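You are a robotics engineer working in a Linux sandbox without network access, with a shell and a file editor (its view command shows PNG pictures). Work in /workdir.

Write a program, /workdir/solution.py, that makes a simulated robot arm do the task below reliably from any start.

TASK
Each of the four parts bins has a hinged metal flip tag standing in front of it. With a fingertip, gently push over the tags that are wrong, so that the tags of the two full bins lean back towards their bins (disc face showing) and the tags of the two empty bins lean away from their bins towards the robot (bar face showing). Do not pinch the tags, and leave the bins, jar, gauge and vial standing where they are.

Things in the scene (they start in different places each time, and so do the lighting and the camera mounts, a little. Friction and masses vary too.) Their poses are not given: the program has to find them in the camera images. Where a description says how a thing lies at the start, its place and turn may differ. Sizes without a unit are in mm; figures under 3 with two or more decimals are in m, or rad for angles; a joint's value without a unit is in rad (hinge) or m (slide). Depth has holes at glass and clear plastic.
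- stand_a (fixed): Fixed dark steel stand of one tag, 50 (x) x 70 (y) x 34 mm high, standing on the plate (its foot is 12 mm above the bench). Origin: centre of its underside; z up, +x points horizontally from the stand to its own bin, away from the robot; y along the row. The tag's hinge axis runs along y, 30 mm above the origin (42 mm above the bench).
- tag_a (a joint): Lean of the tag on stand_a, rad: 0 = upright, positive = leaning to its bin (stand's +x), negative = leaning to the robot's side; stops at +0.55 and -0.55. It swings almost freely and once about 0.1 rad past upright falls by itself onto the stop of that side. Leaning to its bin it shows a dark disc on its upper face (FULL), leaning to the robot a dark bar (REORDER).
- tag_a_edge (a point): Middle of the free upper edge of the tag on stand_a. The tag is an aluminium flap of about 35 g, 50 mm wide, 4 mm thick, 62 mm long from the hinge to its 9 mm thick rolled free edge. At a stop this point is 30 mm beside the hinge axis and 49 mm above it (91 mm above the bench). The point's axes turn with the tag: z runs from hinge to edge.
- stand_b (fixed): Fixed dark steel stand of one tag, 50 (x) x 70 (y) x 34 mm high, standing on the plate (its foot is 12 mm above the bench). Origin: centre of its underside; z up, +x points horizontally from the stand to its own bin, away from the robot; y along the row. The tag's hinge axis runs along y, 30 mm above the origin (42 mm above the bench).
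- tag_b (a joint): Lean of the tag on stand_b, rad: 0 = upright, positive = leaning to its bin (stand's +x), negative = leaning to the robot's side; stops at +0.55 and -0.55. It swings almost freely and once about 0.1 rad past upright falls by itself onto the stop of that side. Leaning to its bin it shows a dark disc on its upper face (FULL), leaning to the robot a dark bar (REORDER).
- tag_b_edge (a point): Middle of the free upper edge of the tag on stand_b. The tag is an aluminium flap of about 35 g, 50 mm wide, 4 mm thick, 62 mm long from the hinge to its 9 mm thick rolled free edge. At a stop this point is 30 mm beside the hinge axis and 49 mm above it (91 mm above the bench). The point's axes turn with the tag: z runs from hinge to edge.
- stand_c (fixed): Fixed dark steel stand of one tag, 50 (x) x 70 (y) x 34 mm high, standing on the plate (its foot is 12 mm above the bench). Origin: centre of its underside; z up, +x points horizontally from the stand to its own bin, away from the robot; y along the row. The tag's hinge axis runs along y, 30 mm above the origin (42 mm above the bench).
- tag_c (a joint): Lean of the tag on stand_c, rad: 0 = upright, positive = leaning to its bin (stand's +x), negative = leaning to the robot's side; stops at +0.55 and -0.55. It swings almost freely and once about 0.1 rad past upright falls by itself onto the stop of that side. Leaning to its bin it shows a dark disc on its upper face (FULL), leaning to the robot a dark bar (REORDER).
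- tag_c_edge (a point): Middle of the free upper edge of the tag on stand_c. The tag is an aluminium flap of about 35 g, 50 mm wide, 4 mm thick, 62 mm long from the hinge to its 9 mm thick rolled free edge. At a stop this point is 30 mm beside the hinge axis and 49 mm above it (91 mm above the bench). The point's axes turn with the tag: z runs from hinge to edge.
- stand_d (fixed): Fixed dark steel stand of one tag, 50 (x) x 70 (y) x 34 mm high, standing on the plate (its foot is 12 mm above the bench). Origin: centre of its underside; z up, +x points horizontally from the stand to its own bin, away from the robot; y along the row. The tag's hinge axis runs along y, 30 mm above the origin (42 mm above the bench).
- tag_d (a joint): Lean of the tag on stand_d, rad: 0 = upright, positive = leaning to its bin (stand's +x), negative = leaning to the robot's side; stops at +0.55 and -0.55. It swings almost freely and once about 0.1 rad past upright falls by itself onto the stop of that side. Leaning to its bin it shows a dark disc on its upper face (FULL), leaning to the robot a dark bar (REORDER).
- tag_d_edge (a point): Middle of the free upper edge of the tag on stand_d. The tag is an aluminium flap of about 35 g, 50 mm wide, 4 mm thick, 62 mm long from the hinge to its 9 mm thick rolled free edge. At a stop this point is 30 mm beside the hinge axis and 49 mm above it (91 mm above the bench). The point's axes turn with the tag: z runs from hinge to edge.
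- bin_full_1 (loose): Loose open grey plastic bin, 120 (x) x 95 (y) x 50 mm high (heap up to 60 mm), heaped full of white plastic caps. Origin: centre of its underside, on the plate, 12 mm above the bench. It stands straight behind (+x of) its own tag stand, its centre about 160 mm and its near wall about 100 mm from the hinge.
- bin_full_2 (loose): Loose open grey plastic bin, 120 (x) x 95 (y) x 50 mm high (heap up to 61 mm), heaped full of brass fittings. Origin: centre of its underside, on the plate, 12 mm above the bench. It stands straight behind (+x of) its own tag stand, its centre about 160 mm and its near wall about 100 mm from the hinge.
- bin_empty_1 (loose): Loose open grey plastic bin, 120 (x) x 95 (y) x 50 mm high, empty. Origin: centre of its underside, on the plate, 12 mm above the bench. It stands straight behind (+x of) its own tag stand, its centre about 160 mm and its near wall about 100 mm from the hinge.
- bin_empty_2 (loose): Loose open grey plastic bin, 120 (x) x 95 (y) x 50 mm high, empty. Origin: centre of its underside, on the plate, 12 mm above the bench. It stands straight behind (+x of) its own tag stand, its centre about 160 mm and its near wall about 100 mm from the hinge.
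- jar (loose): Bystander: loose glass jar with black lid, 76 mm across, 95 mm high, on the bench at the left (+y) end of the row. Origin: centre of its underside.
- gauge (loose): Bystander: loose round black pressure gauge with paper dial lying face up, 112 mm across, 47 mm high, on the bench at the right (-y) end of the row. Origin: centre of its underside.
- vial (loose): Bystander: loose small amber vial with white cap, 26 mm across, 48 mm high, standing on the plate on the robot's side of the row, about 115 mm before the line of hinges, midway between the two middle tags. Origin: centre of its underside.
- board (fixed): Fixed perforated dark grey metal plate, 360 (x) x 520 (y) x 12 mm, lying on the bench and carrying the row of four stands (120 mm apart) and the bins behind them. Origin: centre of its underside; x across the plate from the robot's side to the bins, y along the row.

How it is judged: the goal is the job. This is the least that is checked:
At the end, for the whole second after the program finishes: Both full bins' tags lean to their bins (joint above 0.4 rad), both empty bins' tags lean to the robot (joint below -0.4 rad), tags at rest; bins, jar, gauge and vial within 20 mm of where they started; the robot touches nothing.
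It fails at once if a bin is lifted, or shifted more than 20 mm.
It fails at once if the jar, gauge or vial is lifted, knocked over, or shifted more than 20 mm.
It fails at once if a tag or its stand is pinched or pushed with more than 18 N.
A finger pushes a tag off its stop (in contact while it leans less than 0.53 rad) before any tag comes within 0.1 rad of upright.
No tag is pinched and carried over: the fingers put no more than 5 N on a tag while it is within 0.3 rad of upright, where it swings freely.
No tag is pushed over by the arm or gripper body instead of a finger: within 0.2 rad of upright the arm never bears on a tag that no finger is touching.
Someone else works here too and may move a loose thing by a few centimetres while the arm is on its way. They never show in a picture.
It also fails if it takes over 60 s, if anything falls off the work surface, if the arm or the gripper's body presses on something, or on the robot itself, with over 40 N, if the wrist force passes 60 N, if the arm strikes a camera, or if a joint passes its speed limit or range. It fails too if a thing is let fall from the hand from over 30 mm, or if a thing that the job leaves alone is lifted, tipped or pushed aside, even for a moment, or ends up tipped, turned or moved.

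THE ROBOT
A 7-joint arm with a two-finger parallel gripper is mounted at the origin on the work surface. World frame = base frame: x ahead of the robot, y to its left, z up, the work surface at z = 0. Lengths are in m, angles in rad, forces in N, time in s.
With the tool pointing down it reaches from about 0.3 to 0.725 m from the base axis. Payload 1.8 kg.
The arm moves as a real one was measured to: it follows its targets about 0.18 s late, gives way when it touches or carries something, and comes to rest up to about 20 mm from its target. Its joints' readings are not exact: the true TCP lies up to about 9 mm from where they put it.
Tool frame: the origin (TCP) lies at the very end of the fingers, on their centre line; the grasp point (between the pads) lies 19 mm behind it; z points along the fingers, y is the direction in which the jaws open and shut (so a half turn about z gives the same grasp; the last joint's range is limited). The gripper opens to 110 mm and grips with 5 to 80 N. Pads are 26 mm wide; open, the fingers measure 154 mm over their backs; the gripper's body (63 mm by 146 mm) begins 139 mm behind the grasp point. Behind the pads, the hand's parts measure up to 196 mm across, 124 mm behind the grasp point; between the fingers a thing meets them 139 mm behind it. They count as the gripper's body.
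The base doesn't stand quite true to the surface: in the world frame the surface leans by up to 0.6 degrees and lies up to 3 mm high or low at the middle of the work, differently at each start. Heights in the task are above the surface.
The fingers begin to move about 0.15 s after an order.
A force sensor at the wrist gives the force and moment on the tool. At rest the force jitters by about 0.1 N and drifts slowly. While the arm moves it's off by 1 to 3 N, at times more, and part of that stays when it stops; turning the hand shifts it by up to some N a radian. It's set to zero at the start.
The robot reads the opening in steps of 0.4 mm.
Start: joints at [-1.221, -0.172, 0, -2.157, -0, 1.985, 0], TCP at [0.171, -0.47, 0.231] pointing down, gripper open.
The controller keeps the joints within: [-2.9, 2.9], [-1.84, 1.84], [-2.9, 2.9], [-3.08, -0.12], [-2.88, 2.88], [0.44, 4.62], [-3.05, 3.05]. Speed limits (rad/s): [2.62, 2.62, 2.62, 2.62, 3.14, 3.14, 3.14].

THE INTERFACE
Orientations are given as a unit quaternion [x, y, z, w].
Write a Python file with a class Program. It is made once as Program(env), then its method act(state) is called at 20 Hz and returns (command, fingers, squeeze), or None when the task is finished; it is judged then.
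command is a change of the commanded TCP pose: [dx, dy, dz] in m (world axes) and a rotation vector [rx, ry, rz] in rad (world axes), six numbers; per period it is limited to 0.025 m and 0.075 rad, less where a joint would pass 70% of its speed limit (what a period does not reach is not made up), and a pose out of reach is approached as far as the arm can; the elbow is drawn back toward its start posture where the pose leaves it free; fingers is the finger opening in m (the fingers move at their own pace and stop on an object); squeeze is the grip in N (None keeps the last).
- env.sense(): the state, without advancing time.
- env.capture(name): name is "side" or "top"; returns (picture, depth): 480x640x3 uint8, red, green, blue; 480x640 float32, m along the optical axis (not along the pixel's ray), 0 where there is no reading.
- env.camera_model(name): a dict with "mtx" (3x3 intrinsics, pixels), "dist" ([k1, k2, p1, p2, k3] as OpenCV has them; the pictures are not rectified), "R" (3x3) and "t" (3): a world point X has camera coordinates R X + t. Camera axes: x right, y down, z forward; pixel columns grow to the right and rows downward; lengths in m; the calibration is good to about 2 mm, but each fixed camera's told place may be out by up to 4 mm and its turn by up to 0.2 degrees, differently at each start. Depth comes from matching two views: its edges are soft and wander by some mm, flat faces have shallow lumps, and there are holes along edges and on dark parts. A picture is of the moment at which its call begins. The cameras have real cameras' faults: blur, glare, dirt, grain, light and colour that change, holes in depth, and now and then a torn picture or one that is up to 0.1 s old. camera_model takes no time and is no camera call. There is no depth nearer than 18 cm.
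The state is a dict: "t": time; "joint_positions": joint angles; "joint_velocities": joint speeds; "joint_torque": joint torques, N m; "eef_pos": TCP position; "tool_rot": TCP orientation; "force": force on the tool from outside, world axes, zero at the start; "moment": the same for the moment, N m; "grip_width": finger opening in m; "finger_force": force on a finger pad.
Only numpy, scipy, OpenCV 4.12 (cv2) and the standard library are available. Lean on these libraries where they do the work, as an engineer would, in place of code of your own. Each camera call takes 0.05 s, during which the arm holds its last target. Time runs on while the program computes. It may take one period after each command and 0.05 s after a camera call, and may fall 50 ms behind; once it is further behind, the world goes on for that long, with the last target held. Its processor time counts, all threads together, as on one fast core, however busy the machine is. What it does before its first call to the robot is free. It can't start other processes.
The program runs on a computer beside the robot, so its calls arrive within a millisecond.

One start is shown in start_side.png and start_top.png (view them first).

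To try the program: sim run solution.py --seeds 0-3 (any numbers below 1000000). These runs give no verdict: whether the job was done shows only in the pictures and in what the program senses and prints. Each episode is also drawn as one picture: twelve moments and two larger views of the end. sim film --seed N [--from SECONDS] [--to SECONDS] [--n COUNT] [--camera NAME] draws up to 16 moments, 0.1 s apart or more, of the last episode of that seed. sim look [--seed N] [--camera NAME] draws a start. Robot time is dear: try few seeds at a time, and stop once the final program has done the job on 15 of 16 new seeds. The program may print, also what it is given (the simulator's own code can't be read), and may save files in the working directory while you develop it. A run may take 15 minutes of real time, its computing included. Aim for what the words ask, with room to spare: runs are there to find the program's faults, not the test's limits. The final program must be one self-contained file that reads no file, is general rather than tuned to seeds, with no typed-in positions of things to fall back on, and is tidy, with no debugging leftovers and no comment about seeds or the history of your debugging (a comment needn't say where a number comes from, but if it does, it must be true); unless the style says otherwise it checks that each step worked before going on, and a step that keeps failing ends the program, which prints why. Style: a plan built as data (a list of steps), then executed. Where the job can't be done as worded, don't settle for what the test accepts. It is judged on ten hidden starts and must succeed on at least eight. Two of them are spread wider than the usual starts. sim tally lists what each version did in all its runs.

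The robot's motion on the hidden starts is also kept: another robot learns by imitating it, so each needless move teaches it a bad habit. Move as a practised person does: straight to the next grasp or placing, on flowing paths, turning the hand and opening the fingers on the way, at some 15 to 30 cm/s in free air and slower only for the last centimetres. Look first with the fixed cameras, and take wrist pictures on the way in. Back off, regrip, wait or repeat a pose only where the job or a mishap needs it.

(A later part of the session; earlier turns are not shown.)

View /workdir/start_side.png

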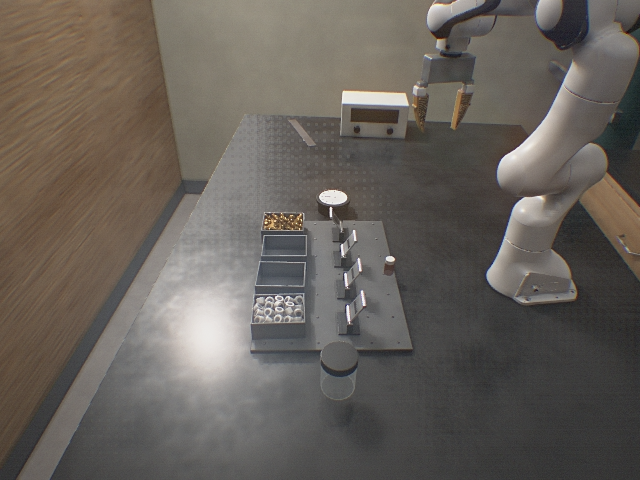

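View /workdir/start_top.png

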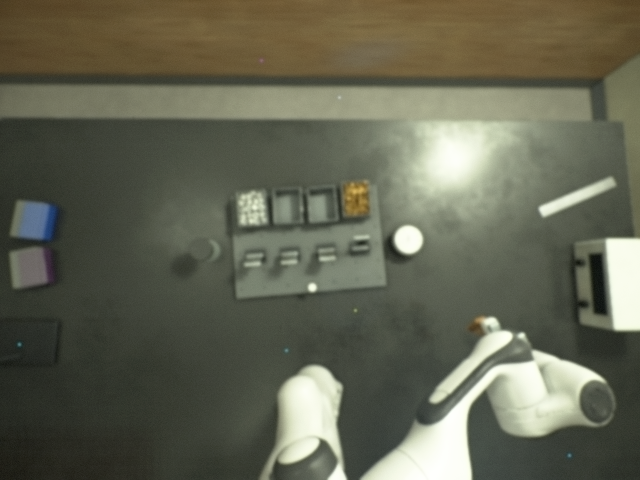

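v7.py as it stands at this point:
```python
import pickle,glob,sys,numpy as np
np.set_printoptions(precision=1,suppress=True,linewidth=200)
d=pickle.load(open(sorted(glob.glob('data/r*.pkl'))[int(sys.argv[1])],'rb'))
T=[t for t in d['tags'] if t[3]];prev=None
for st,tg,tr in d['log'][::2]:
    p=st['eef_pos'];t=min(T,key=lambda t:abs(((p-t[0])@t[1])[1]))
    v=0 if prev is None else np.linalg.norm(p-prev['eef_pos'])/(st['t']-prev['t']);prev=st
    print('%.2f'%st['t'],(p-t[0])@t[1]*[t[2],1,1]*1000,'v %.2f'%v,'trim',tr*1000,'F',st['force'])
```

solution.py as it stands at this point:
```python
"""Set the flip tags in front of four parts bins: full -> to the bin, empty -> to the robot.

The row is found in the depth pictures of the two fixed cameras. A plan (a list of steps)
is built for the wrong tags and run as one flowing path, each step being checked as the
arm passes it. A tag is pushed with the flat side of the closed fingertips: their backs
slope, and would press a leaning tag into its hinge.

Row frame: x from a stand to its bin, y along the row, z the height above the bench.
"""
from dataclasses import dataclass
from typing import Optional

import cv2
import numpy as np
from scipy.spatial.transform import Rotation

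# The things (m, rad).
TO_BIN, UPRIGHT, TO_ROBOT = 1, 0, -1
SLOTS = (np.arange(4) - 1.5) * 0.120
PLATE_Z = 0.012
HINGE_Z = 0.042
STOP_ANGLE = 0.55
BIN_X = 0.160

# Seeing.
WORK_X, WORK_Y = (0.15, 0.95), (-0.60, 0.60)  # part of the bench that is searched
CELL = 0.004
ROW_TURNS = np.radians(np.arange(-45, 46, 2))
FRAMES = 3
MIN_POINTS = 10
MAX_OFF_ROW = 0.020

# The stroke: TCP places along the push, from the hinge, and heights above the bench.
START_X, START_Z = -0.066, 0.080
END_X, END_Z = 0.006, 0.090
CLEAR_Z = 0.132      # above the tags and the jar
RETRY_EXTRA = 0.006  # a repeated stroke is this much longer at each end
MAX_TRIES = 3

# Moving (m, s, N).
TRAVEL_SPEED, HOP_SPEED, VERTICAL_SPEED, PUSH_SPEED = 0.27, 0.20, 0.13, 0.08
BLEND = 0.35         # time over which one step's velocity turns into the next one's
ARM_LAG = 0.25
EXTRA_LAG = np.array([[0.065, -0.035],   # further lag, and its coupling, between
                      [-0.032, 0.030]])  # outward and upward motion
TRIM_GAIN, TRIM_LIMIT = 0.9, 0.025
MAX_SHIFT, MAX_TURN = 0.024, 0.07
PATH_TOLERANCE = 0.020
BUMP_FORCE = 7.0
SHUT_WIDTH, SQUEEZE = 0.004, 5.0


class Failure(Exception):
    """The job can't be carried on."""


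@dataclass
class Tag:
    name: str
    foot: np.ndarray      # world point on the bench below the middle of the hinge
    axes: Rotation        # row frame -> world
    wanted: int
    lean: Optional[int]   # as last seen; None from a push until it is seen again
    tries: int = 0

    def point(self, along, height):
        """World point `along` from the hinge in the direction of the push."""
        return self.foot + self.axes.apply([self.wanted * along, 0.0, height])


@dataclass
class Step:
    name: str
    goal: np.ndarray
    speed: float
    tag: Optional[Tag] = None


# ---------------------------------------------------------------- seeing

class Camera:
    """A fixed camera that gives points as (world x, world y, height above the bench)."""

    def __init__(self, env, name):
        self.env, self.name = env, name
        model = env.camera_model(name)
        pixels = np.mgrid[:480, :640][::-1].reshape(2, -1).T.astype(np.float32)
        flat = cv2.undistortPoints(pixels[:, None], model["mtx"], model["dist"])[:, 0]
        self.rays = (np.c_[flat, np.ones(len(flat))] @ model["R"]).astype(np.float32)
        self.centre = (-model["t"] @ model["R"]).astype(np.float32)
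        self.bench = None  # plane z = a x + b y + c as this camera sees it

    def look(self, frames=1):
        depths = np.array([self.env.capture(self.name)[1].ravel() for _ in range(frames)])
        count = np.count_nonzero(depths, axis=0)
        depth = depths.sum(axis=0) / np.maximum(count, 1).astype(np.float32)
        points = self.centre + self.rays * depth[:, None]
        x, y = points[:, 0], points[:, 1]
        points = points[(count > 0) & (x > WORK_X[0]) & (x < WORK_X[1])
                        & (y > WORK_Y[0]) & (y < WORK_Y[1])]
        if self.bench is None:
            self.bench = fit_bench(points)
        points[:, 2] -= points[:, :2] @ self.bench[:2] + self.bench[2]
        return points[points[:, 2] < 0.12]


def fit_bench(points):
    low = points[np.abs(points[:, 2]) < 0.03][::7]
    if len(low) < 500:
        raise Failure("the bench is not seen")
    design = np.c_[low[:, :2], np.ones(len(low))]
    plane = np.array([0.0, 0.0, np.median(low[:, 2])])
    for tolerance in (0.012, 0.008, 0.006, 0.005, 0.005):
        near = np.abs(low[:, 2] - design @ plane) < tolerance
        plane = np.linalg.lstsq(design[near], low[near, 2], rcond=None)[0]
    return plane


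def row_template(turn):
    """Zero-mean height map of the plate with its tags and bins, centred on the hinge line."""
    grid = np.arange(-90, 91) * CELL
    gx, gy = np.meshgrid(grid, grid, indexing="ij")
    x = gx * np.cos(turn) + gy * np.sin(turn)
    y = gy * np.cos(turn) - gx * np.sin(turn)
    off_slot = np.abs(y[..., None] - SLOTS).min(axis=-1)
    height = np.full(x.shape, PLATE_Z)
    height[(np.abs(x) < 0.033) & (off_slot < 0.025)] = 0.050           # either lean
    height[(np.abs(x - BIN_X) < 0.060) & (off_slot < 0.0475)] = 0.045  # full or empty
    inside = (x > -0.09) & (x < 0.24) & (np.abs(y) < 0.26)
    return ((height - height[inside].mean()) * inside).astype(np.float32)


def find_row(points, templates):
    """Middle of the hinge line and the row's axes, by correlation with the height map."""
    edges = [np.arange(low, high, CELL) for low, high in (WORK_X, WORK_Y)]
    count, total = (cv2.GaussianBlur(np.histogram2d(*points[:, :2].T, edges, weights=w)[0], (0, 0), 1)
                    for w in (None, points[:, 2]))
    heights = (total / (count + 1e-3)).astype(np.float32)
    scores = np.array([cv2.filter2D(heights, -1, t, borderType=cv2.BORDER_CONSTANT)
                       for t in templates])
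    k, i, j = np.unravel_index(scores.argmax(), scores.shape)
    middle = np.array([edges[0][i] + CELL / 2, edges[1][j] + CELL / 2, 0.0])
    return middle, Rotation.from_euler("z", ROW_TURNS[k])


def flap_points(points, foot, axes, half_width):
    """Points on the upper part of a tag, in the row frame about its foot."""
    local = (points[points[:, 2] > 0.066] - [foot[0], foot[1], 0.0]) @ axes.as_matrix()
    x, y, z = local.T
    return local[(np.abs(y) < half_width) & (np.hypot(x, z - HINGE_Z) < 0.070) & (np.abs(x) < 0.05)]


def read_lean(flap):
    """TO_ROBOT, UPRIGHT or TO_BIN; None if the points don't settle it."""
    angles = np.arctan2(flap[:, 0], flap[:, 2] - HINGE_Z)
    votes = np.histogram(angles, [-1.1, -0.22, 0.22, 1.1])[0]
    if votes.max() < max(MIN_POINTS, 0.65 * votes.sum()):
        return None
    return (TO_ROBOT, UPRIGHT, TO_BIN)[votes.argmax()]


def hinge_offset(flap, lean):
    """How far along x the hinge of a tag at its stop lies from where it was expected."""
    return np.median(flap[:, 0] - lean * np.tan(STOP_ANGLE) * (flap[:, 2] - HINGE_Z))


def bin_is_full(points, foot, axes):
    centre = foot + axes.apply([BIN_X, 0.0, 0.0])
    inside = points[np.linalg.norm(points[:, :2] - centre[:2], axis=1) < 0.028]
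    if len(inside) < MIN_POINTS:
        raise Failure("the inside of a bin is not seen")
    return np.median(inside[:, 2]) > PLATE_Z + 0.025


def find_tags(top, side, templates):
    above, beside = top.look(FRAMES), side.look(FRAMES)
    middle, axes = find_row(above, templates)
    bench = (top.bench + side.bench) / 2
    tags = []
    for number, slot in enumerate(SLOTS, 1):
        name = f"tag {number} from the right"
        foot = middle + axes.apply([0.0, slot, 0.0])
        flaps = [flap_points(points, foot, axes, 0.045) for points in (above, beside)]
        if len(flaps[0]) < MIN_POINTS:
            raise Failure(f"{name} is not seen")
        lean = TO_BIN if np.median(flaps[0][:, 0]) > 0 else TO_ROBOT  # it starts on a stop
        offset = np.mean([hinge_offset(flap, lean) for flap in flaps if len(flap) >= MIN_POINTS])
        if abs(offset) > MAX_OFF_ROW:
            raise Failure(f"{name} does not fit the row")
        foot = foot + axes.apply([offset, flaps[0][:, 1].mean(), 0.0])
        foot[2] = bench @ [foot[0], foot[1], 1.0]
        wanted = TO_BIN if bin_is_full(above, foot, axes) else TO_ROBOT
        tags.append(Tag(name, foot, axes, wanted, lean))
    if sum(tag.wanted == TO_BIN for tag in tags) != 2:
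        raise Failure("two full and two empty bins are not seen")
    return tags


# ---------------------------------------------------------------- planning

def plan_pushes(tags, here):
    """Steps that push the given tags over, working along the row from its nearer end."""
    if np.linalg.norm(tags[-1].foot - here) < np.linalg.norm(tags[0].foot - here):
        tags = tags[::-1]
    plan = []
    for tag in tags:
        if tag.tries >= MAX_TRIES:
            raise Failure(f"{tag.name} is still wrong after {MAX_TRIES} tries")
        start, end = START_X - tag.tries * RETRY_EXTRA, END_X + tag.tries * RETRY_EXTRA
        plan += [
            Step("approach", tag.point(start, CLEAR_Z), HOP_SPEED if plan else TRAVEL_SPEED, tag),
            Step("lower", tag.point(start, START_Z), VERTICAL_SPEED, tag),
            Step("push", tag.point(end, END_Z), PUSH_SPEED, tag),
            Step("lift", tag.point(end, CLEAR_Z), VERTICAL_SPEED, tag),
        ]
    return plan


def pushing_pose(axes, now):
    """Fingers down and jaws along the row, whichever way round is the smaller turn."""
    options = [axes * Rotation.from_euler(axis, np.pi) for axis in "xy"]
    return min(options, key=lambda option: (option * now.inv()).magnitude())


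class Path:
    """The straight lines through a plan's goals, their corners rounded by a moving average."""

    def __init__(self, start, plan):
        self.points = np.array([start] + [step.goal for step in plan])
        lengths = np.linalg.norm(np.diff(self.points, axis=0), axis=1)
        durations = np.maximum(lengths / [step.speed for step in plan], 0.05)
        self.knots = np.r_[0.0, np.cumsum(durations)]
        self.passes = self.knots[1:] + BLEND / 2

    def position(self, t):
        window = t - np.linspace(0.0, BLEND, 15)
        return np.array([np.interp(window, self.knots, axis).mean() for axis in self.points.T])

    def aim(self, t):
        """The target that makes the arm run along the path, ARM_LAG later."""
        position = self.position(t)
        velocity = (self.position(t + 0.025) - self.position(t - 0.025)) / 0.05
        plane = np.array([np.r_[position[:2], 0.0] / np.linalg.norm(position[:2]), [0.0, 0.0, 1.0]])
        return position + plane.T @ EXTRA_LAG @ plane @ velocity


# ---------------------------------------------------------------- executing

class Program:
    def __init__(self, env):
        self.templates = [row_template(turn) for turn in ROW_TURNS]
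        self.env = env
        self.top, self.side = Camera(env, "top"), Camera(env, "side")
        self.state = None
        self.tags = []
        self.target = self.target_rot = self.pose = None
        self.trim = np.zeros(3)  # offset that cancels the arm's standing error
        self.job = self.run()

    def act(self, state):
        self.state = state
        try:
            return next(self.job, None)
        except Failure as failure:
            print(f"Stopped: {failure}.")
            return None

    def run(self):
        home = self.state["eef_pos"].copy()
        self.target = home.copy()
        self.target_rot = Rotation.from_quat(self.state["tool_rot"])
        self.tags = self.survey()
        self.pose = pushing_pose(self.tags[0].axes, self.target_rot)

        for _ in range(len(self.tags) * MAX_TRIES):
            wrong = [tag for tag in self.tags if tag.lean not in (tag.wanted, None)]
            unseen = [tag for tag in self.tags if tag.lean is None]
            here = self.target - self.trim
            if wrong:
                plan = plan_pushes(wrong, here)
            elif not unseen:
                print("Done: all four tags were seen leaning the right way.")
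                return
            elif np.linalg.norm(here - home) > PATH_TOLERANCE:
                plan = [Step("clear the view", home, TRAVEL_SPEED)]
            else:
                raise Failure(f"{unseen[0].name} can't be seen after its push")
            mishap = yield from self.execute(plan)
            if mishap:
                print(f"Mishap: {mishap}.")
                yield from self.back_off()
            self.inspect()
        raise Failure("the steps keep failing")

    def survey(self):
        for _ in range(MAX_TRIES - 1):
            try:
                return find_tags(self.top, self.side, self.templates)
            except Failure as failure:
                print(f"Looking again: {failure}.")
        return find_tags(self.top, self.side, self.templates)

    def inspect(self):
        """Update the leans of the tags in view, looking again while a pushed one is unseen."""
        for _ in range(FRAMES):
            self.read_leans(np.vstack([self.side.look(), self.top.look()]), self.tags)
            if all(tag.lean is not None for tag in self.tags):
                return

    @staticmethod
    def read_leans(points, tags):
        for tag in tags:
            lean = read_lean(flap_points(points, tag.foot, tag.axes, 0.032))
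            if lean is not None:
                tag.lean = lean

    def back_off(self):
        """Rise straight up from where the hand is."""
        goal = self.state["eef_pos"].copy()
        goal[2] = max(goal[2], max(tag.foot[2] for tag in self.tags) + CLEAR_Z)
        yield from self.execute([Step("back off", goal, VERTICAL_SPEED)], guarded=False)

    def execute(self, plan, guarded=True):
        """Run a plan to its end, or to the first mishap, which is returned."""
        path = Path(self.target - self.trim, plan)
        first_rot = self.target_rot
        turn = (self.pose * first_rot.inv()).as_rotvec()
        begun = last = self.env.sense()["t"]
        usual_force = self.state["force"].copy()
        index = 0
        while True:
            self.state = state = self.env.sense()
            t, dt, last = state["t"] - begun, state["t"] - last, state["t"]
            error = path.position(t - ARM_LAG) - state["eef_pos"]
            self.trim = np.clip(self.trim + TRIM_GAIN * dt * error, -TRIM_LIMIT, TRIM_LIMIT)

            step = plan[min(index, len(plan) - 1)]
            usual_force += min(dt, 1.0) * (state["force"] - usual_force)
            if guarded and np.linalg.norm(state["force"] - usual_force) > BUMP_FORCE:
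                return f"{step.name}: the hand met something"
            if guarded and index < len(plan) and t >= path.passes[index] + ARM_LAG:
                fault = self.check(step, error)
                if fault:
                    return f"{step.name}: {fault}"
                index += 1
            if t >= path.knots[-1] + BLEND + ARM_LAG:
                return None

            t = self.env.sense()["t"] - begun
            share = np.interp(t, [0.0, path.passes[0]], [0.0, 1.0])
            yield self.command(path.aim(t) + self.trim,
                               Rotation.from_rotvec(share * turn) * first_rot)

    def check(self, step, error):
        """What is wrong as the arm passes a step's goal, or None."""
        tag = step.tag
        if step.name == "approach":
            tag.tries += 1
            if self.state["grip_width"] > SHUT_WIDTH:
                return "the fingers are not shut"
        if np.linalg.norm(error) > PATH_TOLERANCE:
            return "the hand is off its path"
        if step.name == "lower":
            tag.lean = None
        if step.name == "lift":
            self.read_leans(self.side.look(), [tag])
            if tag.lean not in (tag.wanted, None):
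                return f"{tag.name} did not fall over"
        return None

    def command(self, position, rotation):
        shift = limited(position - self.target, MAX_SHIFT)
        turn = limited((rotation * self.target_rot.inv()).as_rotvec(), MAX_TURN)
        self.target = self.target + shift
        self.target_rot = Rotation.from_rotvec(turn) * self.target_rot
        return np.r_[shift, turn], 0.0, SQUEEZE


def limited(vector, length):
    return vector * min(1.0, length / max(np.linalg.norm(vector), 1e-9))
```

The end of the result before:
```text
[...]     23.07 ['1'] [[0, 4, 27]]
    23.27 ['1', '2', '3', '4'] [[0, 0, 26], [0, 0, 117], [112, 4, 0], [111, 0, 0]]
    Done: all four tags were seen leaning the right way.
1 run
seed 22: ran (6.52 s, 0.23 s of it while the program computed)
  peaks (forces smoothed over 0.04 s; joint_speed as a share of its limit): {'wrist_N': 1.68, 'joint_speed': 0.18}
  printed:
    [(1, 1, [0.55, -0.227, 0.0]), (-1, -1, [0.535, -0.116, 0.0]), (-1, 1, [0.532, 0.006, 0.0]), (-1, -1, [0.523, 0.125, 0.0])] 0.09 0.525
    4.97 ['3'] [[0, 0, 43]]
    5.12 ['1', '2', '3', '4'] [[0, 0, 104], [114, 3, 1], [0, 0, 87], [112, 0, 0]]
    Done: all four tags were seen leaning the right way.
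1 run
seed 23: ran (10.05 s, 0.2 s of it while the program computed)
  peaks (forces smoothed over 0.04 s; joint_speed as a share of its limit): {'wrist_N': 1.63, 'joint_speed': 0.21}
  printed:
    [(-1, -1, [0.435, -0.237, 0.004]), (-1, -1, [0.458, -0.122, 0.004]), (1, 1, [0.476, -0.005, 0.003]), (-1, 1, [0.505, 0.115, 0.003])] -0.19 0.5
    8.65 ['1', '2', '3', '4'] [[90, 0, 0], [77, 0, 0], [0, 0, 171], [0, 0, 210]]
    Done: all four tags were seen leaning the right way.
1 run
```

```bash
cd /workdir; sed -i 's/END_X, END_Z = 0.006/END_X, END_Z = 0.008/; s/RETRY_EXTRA = 0.006/RETRY_EXTRA = 0.008/' solution.py
(cat solution.py tail_log.py; echo "END_X=0.034;END_Z=0.082") > f2.py; sim run f2.py --seeds 22| grep -v drawn; python3 v7.py -1 | tail -22; sed -n 225,400p solution.py
```

```text
seed 22: ran (6.67 s, 0.23 s of it while the program computed)
  peaks (forces smoothed over 0.04 s; joint_speed as a share of its limit): {'wrist_N': 4.49, 'joint_speed': 0.18}
  printed:
    [(1, 1, [0.55, -0.227, 0.0]), (-1, -1, [0.535, -0.116, 0.0]), (-1, 1, [0.532, 0.006, 0.0]), (-1, -1, [0.523, 0.125, 0.0])] 0.09 0.525
    5.08 ['3'] [[0, 0, 75]]
    5.28 ['1', '2', '3', '4'] [[0, 2, 131], [140, 0, 0], [0, 1, 80], [88, 0, 0]]
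    Done: all four tags were seen leaning the right way.
1 run
3.12 [-70.4  -0.4 116.9] v 0.14 trim [-0.3 -0.8  2.9] F [-0.1  1.  -0.3]
3.23 [-67.6   2.3 106.3] v 0.11 trim [-0.1 -1.   3. ] F [-0.3  1.   0.1]
3.33 [-65.2   1.9  96.1] v 0.10 trim [-0.  -1.2  2.9] F [ 0.2  0.5 -0.5]
3.42 [-63.3   0.5  87.1] v 0.09 trim [ 0.  -1.2  2.8] F [-0.3 -0.4 -1. ]
3.52 [-60.9  -0.6  81.1] v 0.07 trim [ 0.3 -1.2  2.9] F [-0.4 -0.3 -0.5]
3.62 [-55.5  -0.8  79.3] v 0.06 trim [ 0.7 -1.1  2.9] F [-0.4 -0.4 -0.5]
3.73 [-46.4  -0.7  80.3] v 0.09 trim [ 1. -1.  3.] F [-0.  -0.5 -0.4]
3.83 [-36.2  -0.3  81.7] v 0.10 trim [ 1.2 -0.9  2.9] F [-0.6 -0.1 -0.5]
3.92 [-26.2   0.   82.6] v 0.10 trim [ 1.3 -0.9  2.8] F [0.2 0.4 0.4]
4.03 [-16.6   0.2  82.7] v 0.10 trim [ 1.1 -0.9  2.6] F [ 0.1 -0.1  0.3]
4.12 [-7.3  0.3 82.2] v 0.09 trim [ 0.8 -1.   2.5] F [-0.1 -0.1  0.3]
4.22 [ 1.4  0.4 81.6] v 0.09 trim [ 0.5 -1.1  2.4] F [-0.1 -0.5  0.1]
4.33 [ 9.4  0.5 81.2] v 0.08 trim [ 0.2 -1.1  2.4] F [ 0.2 -0.1 -0.2]
4.42 [15.5  0.7 80.9] v 0.06 trim [-0.1 -1.2  2.5] F [-4.1 -0.6  1.7]
4.53 [15.3  0.4 81.3] v 0.00 trim [ 0.3 -1.2  2.6] F [-4.2 -0.   0.4]
4.62 [16.7  0.3 84.2] v 0.03 trim [ 1.2 -1.2  2.6] F [-3.3 -0.2 -0.6]
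4.72 [19.   0.1 89.6] v 0.06 trim [ 2.3 -1.1  2.7] F [-3.6  0.  -1.5]
4.83 [20.9 -0.3 96.4] v 0.07 trim [ 3.5 -1.   3.1] F [-2.   0.3 -1. ]
4.92 [ 29.9  -1.1 107.9] v 0.15 trim [ 4.  -0.9  3.6] F [ 0.3  0.5 -0.2]
5.03 [ 36.8  -2.2 119.8] v 0.14 trim [ 3.9 -0.7  3.9] F [0.6 0.2 1.3]
5.17 [ 41.6  -3.  130.3] v 0.08 trim [ 3.  -0.4  4. ] F [0.1 0.2 0.6]
5.28 [ 42.2  -3.  131.5] v 0.01 trim [ 2.2 -0.2  4.1] F [ 0.2 -0.1  0.3]
class Path:
    """The straight lines through a plan's goals, their corners rounded by a moving average."""

    def __init__(self, start, plan):
        self.points = np.array([start] + [step.goal for step in plan])
        lengths = np.linalg.norm(np.diff(self.points, axis=0), axis=1)
        durations = np.maximum(lengths / [step.speed for step in plan], 0.05)
        self.knots = np.r_[0.0, np.cumsum(durations)]
        self.passes = self.knots[1:] + BLEND / 2

    def position(self, t):
        window = t - np.linspace(0.0, BLEND, 15)
        return np.array([np.interp(window, self.knots, axis).mean() for axis in self.points.T])

    def aim(self, t):
        """The target that makes the arm run along the path, ARM_LAG later."""
        position = self.position(t)
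        velocity = (self.position(t + 0.025) - self.position(t - 0.025)) / 0.05
        plane = np.array([np.r_[position[:2], 0.0] / np.linalg.norm(position[:2]), [0.0, 0.0, 1.0]])
        return position + plane.T @ EXTRA_LAG @ plane @ velocity


# ---------------------------------------------------------------- executing

class Program:
    def __init__(self, env):
        self.templates = [row_template(turn) for turn in ROW_TURNS]
        self.env = env
        self.top, self.side = Camera(env, "top"), Camera(env, "side")
        self.state = None
        self.tags = []
        self.target = self.target_rot = self.pose = None
        self.trim = np.zeros(3)  # offset that cancels the arm's standing error
        self.job = self.run()

    def act(self, state):
        self.state = state
        try:
            return next(self.job, None)
        except Failure as failure:
            print(f"Stopped: {failure}.")
            return None

    def run(self):
        home = self.state["eef_pos"].copy()
        self.target = home.copy()
        self.target_rot = Rotation.from_quat(self.state["tool_rot"])
        self.tags = self.survey()
        self.pose = pushing_pose(self.tags[0].axes, self.target_rot)

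        for _ in range(len(self.tags) * MAX_TRIES):
            wrong = [tag for tag in self.tags if tag.lean not in (tag.wanted, None)]
            unseen = [tag for tag in self.tags if tag.lean is None]
            here = self.target - self.trim
            if wrong:
                plan = plan_pushes(wrong, here)
            elif not unseen:
                print("Done: all four tags were seen leaning the right way.")
                return
            elif np.linalg.norm(here - home) > PATH_TOLERANCE:
                plan = [Step("clear the view", home, TRAVEL_SPEED)]
            else:
                raise Failure(f"{unseen[0].name} can't be seen after its push")
            mishap = yield from self.execute(plan)
            if mishap:
                print(f"Mishap: {mishap}.")
                yield from self.back_off()
            self.inspect()
        raise Failure("the steps keep failing")

    def survey(self):
        for _ in range(MAX_TRIES - 1):
            try:
                return find_tags(self.top, self.side, self.templates)
            except Failure as failure:
                print(f"Looking again: {failure}.")
        return find_tags(self.top, self.side, self.templates)

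    def inspect(self):
        """Update the leans of the tags in view, looking again while a pushed one is unseen."""
        for _ in range(FRAMES):
            self.read_leans(np.vstack([self.side.look(), self.top.look()]), self.tags)
            if all(tag.lean is not None for tag in self.tags):
                return

    @staticmethod
    def read_leans(points, tags):
        for tag in tags:
            lean = read_lean(flap_points(points, tag.foot, tag.axes, 0.032))
            if lean is not None:
                tag.lean = lean

    def back_off(self):
        """Rise straight up from where the hand is."""
        goal = self.state["eef_pos"].copy()
        goal[2] = max(goal[2], max(tag.foot[2] for tag in self.tags) + CLEAR_Z)
        yield from self.execute([Step("back off", goal, VERTICAL_SPEED)], guarded=False)

    def execute(self, plan, guarded=True):
        """Run a plan to its end, or to the first mishap, which is returned."""
        path = Path(self.target - self.trim, plan)
        first_rot = self.target_rot
        turn = (self.pose * first_rot.inv()).as_rotvec()
        begun = last = self.env.sense()["t"]
        usual_force = self.state["force"].copy()
        index = 0
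        while True:
            self.state = state = self.env.sense()
            t, dt, last = state["t"] - begun, state["t"] - last, state["t"]
            error = path.position(t - ARM_LAG) - state["eef_pos"]
            self.trim = np.clip(self.trim + TRIM_GAIN * dt * error, -TRIM_LIMIT, TRIM_LIMIT)

            step = plan[min(index, len(plan) - 1)]
            usual_force += min(dt, 1.0) * (state["force"] - usual_force)
            if guarded and np.linalg.norm(state["force"] - usual_force) > BUMP_FORCE:
                return f"{step.name}: the hand met something"
            if guarded and index < len(plan) and t >= path.passes[index] + ARM_LAG:
                fault = self.check(step, error)
                if fault:
                    return f"{step.name}: {fault}"
                index += 1
            if t >= path.knots[-1] + BLEND + ARM_LAG:
                return None

            t = self.env.sense()["t"] - begun
            share = np.interp(t, [0.0, path.passes[0]], [0.0, 1.0])
            yield self.command(path.aim(t) + self.trim,
                               Rotation.from_rotvec(share * turn) * first_rot)

    def check(self, step, error):
        """What is wrong as the arm passes a step's goal, or None."""
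        tag = step.tag
        if step.name == "approach":
            tag.tries += 1
            if self.state["grip_width"] > SHUT_WIDTH:
                return "the fingers are not shut"
        if np.linalg.norm(error) > PATH_TOLERANCE:
            return "the hand is off its path"
        if step.name == "lower":
            tag.lean = None
        if step.name == "lift":
            self.read_leans(self.side.look(), [tag])
            if tag.lean not in (tag.wanted, None):
                return f"{tag.name} did not fall over"
        return None

    def command(self, position, rotation):
        shift = limited(position - self.target, MAX_SHIFT)
        turn = limited((rotation * self.target_rot.inv()).as_rotvec(), MAX_TURN)
        self.target = self.target + shift
        self.target_rot = Rotation.from_rotvec(turn) * self.target_rot
        return np.r_[shift, turn], 0.0, SQUEEZE


def limited(vector, length):
    return vector * min(1.0, length / max(np.linalg.norm(vector), 1e-9))
```

```bash
cd /workdir; echo "BUMP_FORCE=3.2" >> f2.py; sim run f2.py --seeds 22| grep -v drawn; sim run solution.py --seeds 100-107
```

```text
seed 22: ran (6.82 s, 0.23 s of it while the program computed)
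  peaks (forces smoothed over 0.04 s; joint_speed as a share of its limit): {'wrist_N': 4.5, 'joint_speed': 0.18}
  printed:
    [(1, 1, [0.55, -0.227, 0.0]), (-1, -1, [0.535, -0.116, 0.0]), (-1, 1, [0.532, 0.006, 0.0]), (-1, -1, [0.523, 0.125, 0.0])] 0.09 0.525
    Mishap: push: the hand met something.
    5.42 ['1', '2', '3', '4'] [[0, 9, 124], [131, 0, 0], [0, 0, 77], [85, 0, 0]]
    Done: all four tags were seen leaning the right way.
1 run
seed 100: ran (10.22 s, 0.22 s of it while the program computed)
  peaks (forces smoothed over 0.04 s; joint_speed as a share of its limit): {'wrist_N': 1.59, 'joint_speed': 0.17}
  printed:
    Done: all four tags were seen leaning the right way.
seed 101: ran (10.2 s, 0.2 s of it while the program computed)
  peaks (forces smoothed over 0.04 s; joint_speed as a share of its limit): {'wrist_N': 1.58, 'joint_speed': 0.17}
  printed:
    Done: all four tags were seen leaning the right way.
seed 102: ran (10.72 s, 0.23 s of it while the program computed)
  peaks (forces smoothed over 0.04 s; joint_speed as a share of its limit): {'wrist_N': 1.55, 'joint_speed': 0.17}
  printed:
    Done: all four tags were seen leaning the right way.
seed 103: ran (10.8 s, 0.2 s of it while the program computed)
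  peaks (forces smoothed over 0.04 s; joint_speed as a share of its limit): {'wrist_N': 1.6, 'joint_speed': 0.19}
  printed:
    Done: all four tags were seen leaning the right way.
seed 104: ran (11.4 s, 0.2 s of it while the program computed)
  peaks (forces smoothed over 0.04 s; joint_speed as a share of its limit): {'wrist_N': 1.62, 'joint_speed': 0.18}
  printed:
    Done: all four tags were seen leaning the right way.
seed 105: ran (11.62 s, 0.22 s of it while the program computed)
  peaks (forces smoothed over 0.04 s; joint_speed as a share of its limit): {'wrist_N': 1.62, 'joint_speed': 0.19}
  printed:
    Done: all four tags were seen leaning the right way.
seed 106: ran (6.44 s, 0.19 s of it while the program computed)
  peaks (forces smoothed over 0.04 s; joint_speed as a share of its limit): {'wrist_N': 1.62, 'joint_speed': 0.19}
  printed:
    Done: all four tags were seen leaning the right way.
seed 107: ran (5.77 s, 0.22 s of it while the program computed)
  peaks (forces smoothed over 0.04 s; joint_speed as a share of its limit): {'wrist_N': 1.59, 'joint_speed': 0.16}
  printed:
    Done: all four tags were seen leaning the right way.
seed 100 drawn, picture: /workdir/pics/film_44_100.png
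seed 101 drawn, picture: /workdir/pics/film_44_101.png
seed 102 drawn, picture: /workdir/pics/film_44_102.png
seed 103 drawn, picture: /workdir/pics/film_44_103.png
seed 104 drawn, picture: /workdir/pics/film_44_104.png
seed 105 drawn, picture: /workdir/pics/film_44_105.png
seed 106 drawn, picture: /workdir/pics/film_44_106.png
seed 107 drawn, picture: /workdir/pics/film_44_107.png
8 run
```

```bash
cd /workdir; sim run solution.py --seeds 108-115 | grep -v drawn; sim tally; python3 - <<'E'
import cv2,glob,numpy as np
for k in(0,1):
    o=[]
    for s in range(100+8*k,108+8*k):
        im=cv2.imread(glob.glob(f'pics/film_*_{s}.png')[0])
        c=cv2.resize(im[810:1050,760:1000],None,fx=2,fy=2,interpolation=cv2.INTER_CUBIC);cv2.putText(c,str(s),(5,25),0,.8,(0,255,255),2)
        o.append(np.vstack([c,cv2.resize(im[800:980,190:430],None,fx=2,fy=2,interpolation=cv2.INTER_CUBIC)]))
    cv2.imwrite(f'pics/end{k}.png',np.vstack([np.hstack(o[:4]),np.hstack(o[4:])]))
E
```

View /workdir/pics/end0.png

View /workdir/pics/end1.png

```text
seed 108: ran (11.02 s, 0.23 s of it while the program computed)
  peaks (forces smoothed over 0.04 s; joint_speed as a share of its limit): {'wrist_N': 1.61, 'joint_speed': 0.19}
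  printed:
    Done: all four tags were seen leaning the right way.
seed 109: ran (7.32 s, 0.22 s of it while the program computed)
  peaks (forces smoothed over 0.04 s; joint_speed as a share of its limit): {'wrist_N': 1.57, 'joint_speed': 0.3}
  printed:
    Done: all four tags were seen leaning the right way.
seed 110: ran (5.82 s, 0.23 s of it while the program computed)
  peaks (forces smoothed over 0.04 s; joint_speed as a share of its limit): {'wrist_N': 1.63, 'joint_speed': 0.15}
  printed:
    Done: all four tags were seen leaning the right way.
seed 111: ran (10.32 s, 0.22 s of it while the program computed)
  peaks (forces smoothed over 0.04 s; joint_speed as a share of its limit): {'wrist_N': 1.57, 'joint_speed': 0.16}
  printed:
    Done: all four tags were seen leaning the right way.
seed 112: ran (11.16 s, 0.21 s of it while the program computed)
  peaks (forces smoothed over 0.04 s; joint_speed as a share of its limit): {'wrist_N': 1.58, 'joint_speed': 0.2}
  printed:
    Done: all four tags were seen leaning the right way.
seed 113: ran (10.81 s, 0.21 s of it while the program computed)
  peaks (forces smoothed over 0.04 s; joint_speed as a share of its limit): {'wrist_N': 1.6, 'joint_speed': 0.18}
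  printed:
    Done: all four tags were seen leaning the right way.
seed 114: ran (10.52 s, 0.23 s of it while the program computed)
  peaks (forces smoothed over 0.04 s; joint_speed as a share of its limit): {'wrist_N': 1.59, 'joint_speed': 0.19}
  printed:
    Done: all four tags were seen leaning the right way.
seed 115: ran (10.72 s, 0.23 s of it while the program computed)
  peaks (forces smoothed over 0.04 s; joint_speed as a share of its limit): {'wrist_N': 1.61, 'joint_speed': 0.25}
  printed:
    Done: all four tags were seen leaning the right way.
8 run
version 1, grab.py: 12 runs, on seeds 0-11; peak wrist force 0 N, highest fall 0 mm, largest shift of a thing to be left alone 0 mm
version 2, probe.py: 3 runs, on seeds 0-2; peak wrist force 2 N, highest fall 0 mm, largest shift of a thing to be left alone 0 mm
version 3, dev.py: 2 runs, on seeds 0-1; peak wrist force 2 N, highest fall 0 mm, largest shift of a thing to be left alone 0 mm
version 4, touch.py: 6 runs, on seeds 0-5; peak wrist force 6 N, highest fall 0 mm, largest shift of a thing to be left alone 0 mm
version 5, dev.py: 8 runs, on seeds 20-27; peak wrist force 2 N, highest fall 0 mm, largest shift of a thing to be left alone 0 mm
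version 6, f1.py: 1 runs, on seeds 21; peak wrist force 2 N, highest fall 0 mm, largest shift of a thing to be left alone 0 mm
version 7, f2.py: 1 runs, on seeds 22; peak wrist force 2 N, highest fall 0 mm, largest shift of a thing to be left alone 0 mm
version 8, f3.py: 1 runs, on seeds 23; peak wrist force 2 N, highest fall 0 mm, largest shift of a thing to be left alone 0 mm
version 9, f2.py: 1 runs, on seeds 22; peak wrist force 4 N, highest fall 0 mm, largest shift of a thing to be left alone 0 mm
version 10, f2.py: 1 runs, on seeds 22; peak wrist force 4 N, highest fall 0 mm, largest shift of a thing to be left alone 0 mm
version 11, solution.py as it stands: 16 runs, on seeds 100-115; peak wrist force 2 N, highest fall 0 mm, largest shift of a thing to be left alone 0 mm
```

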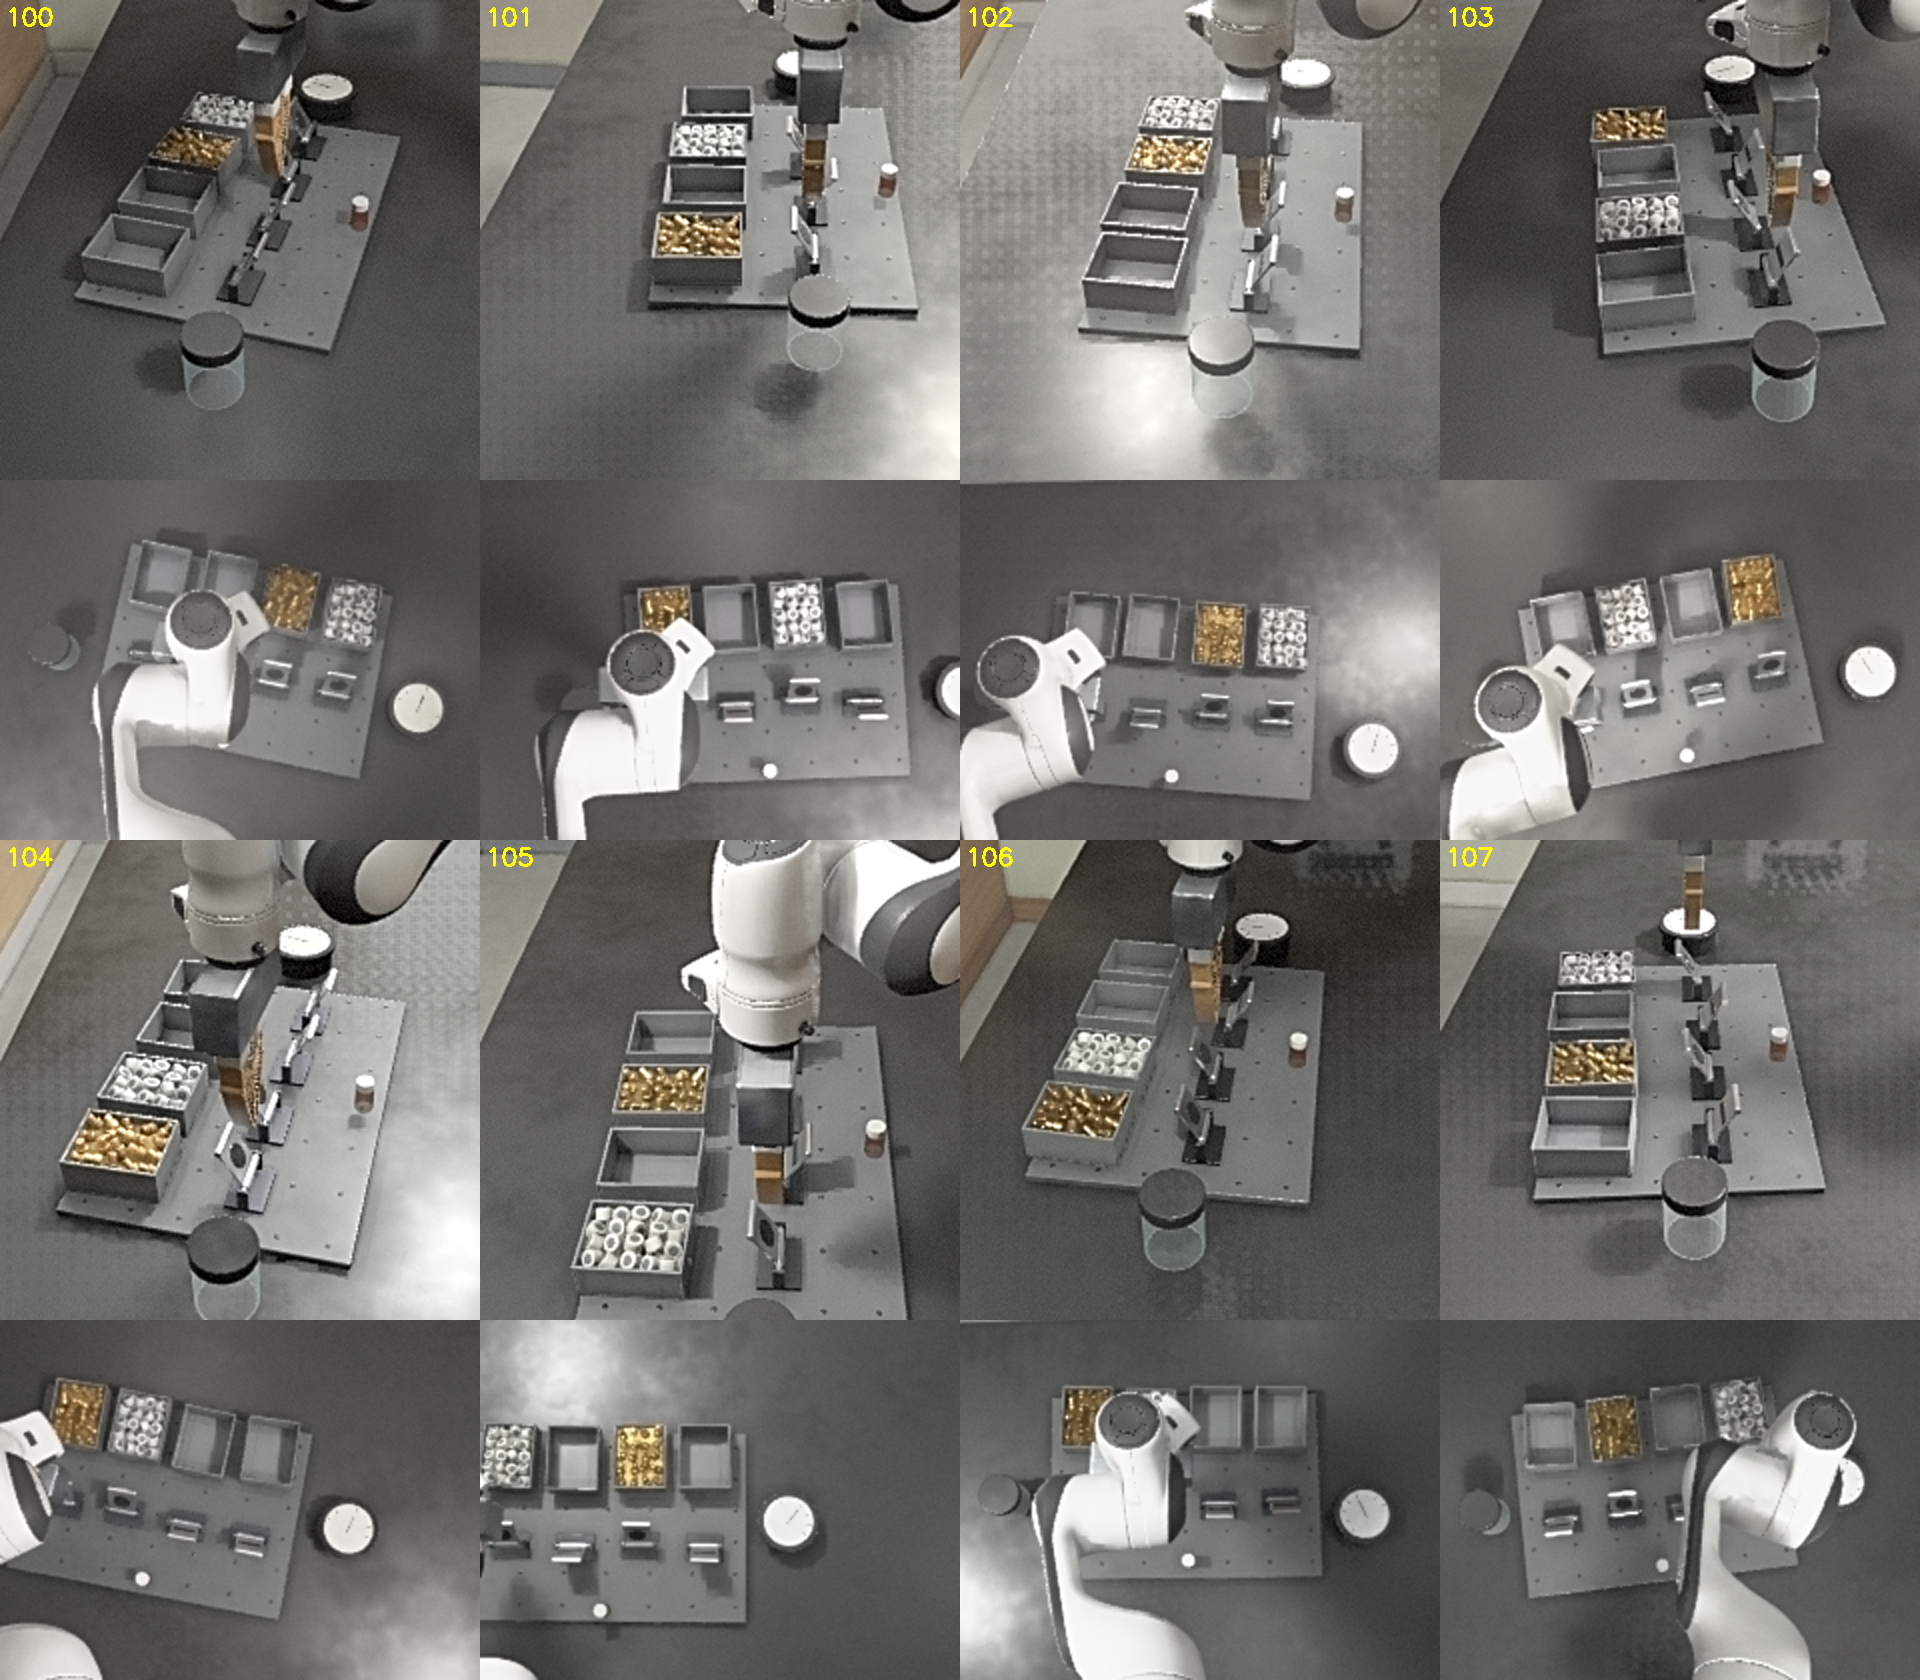

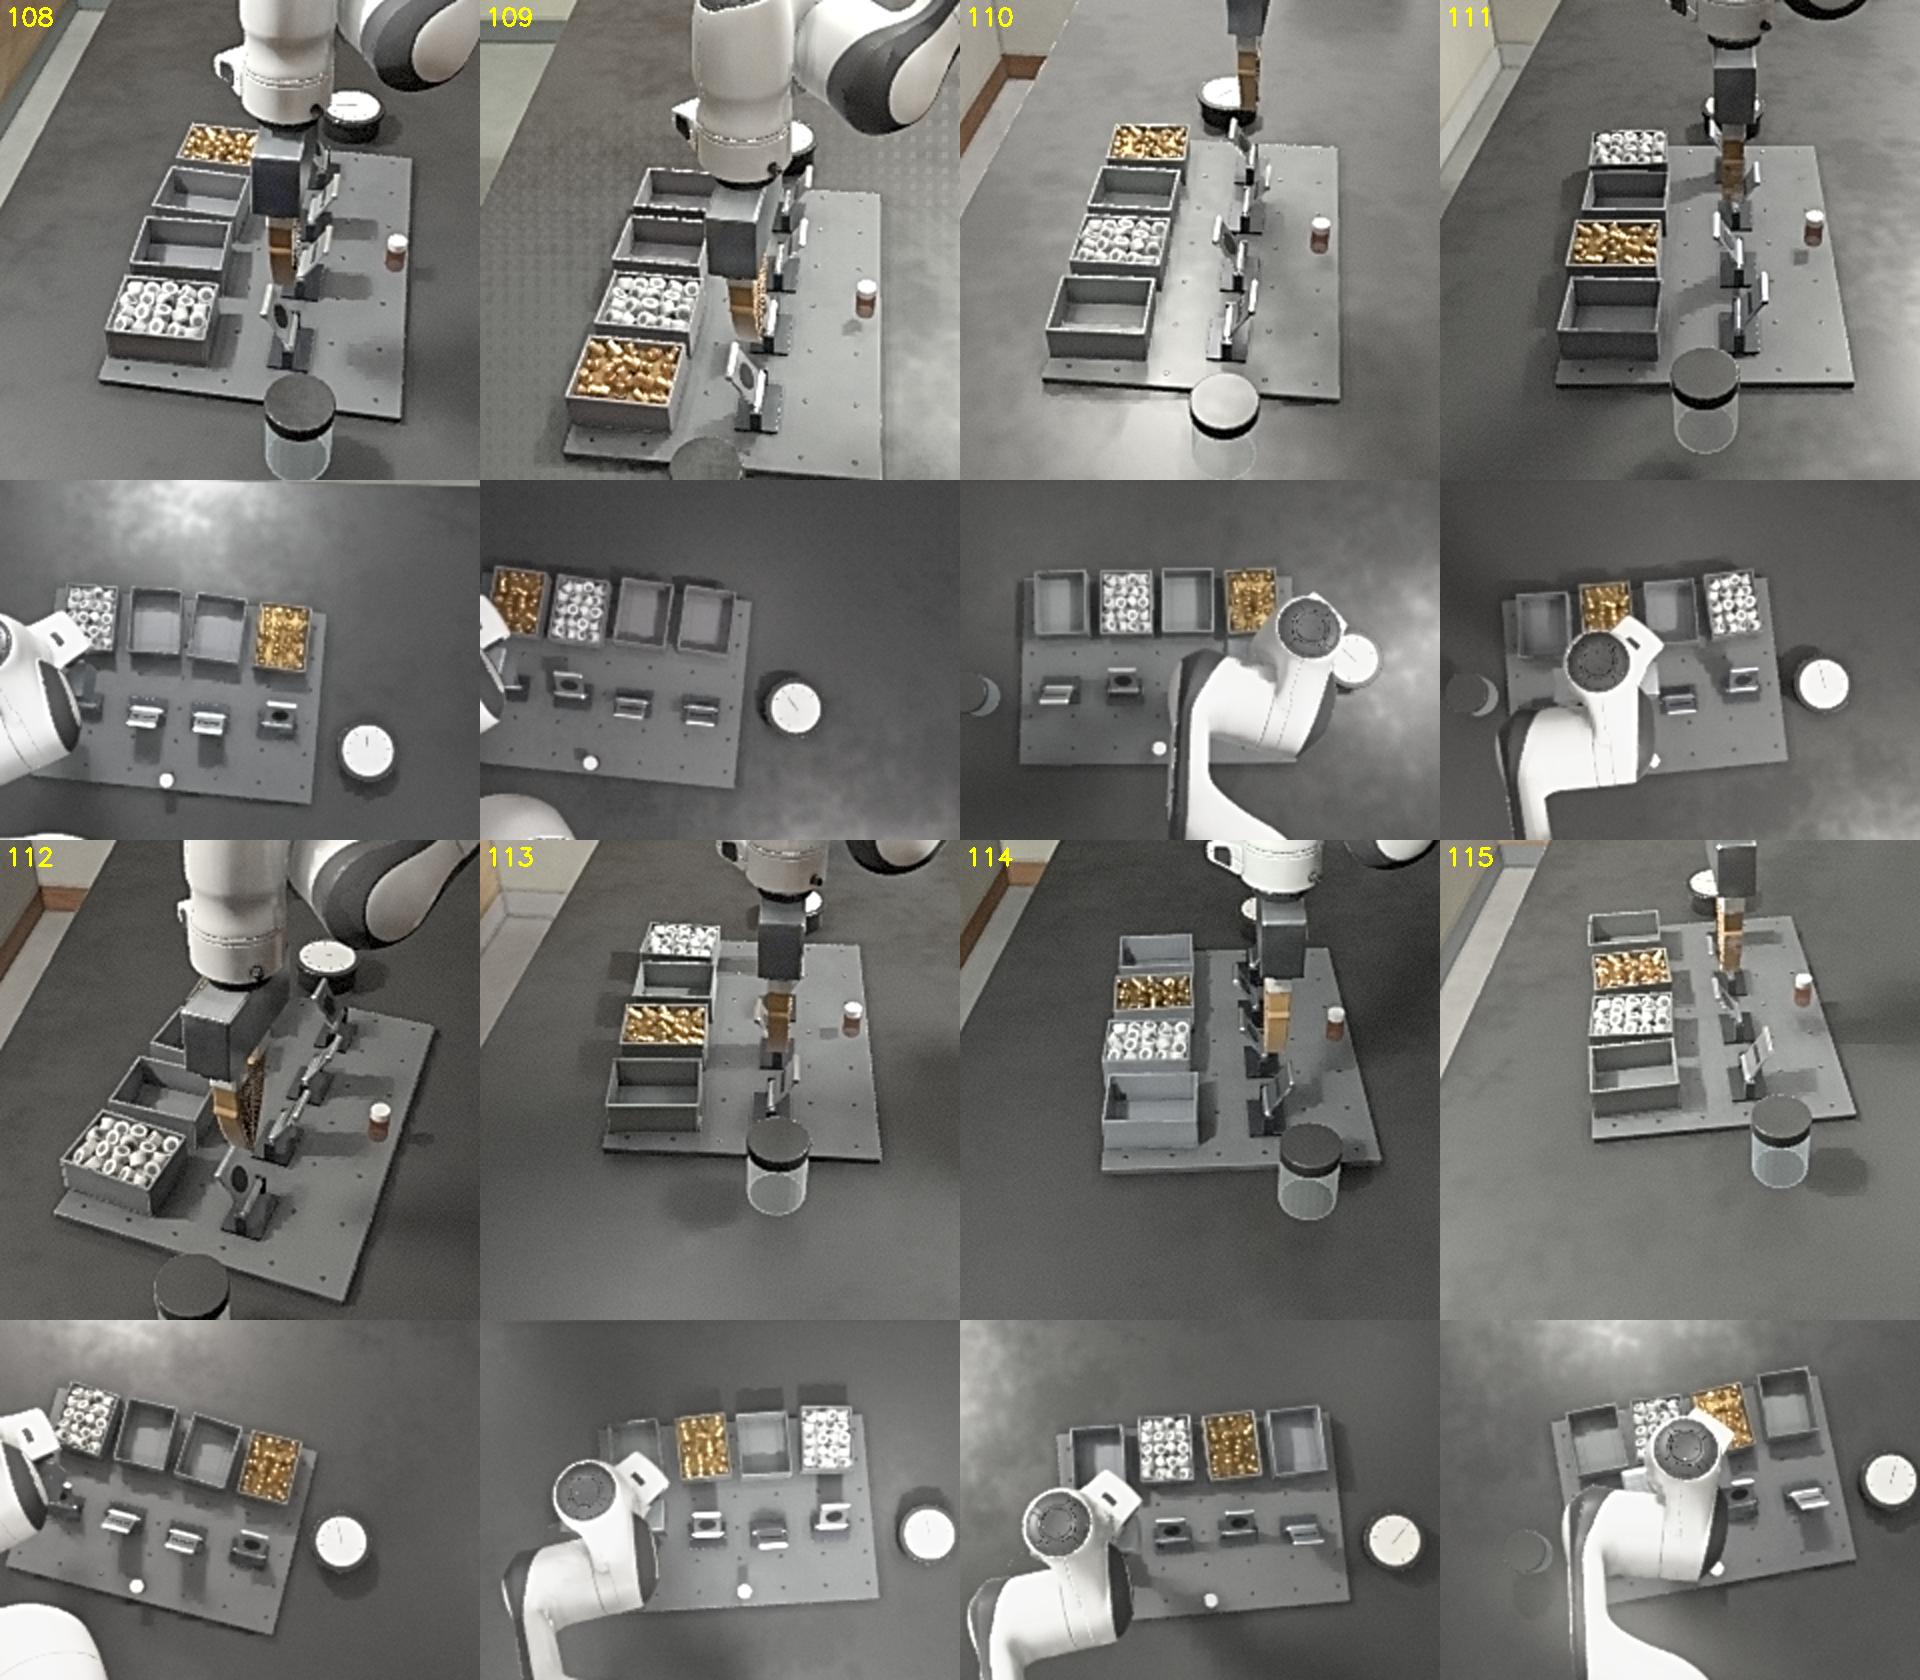

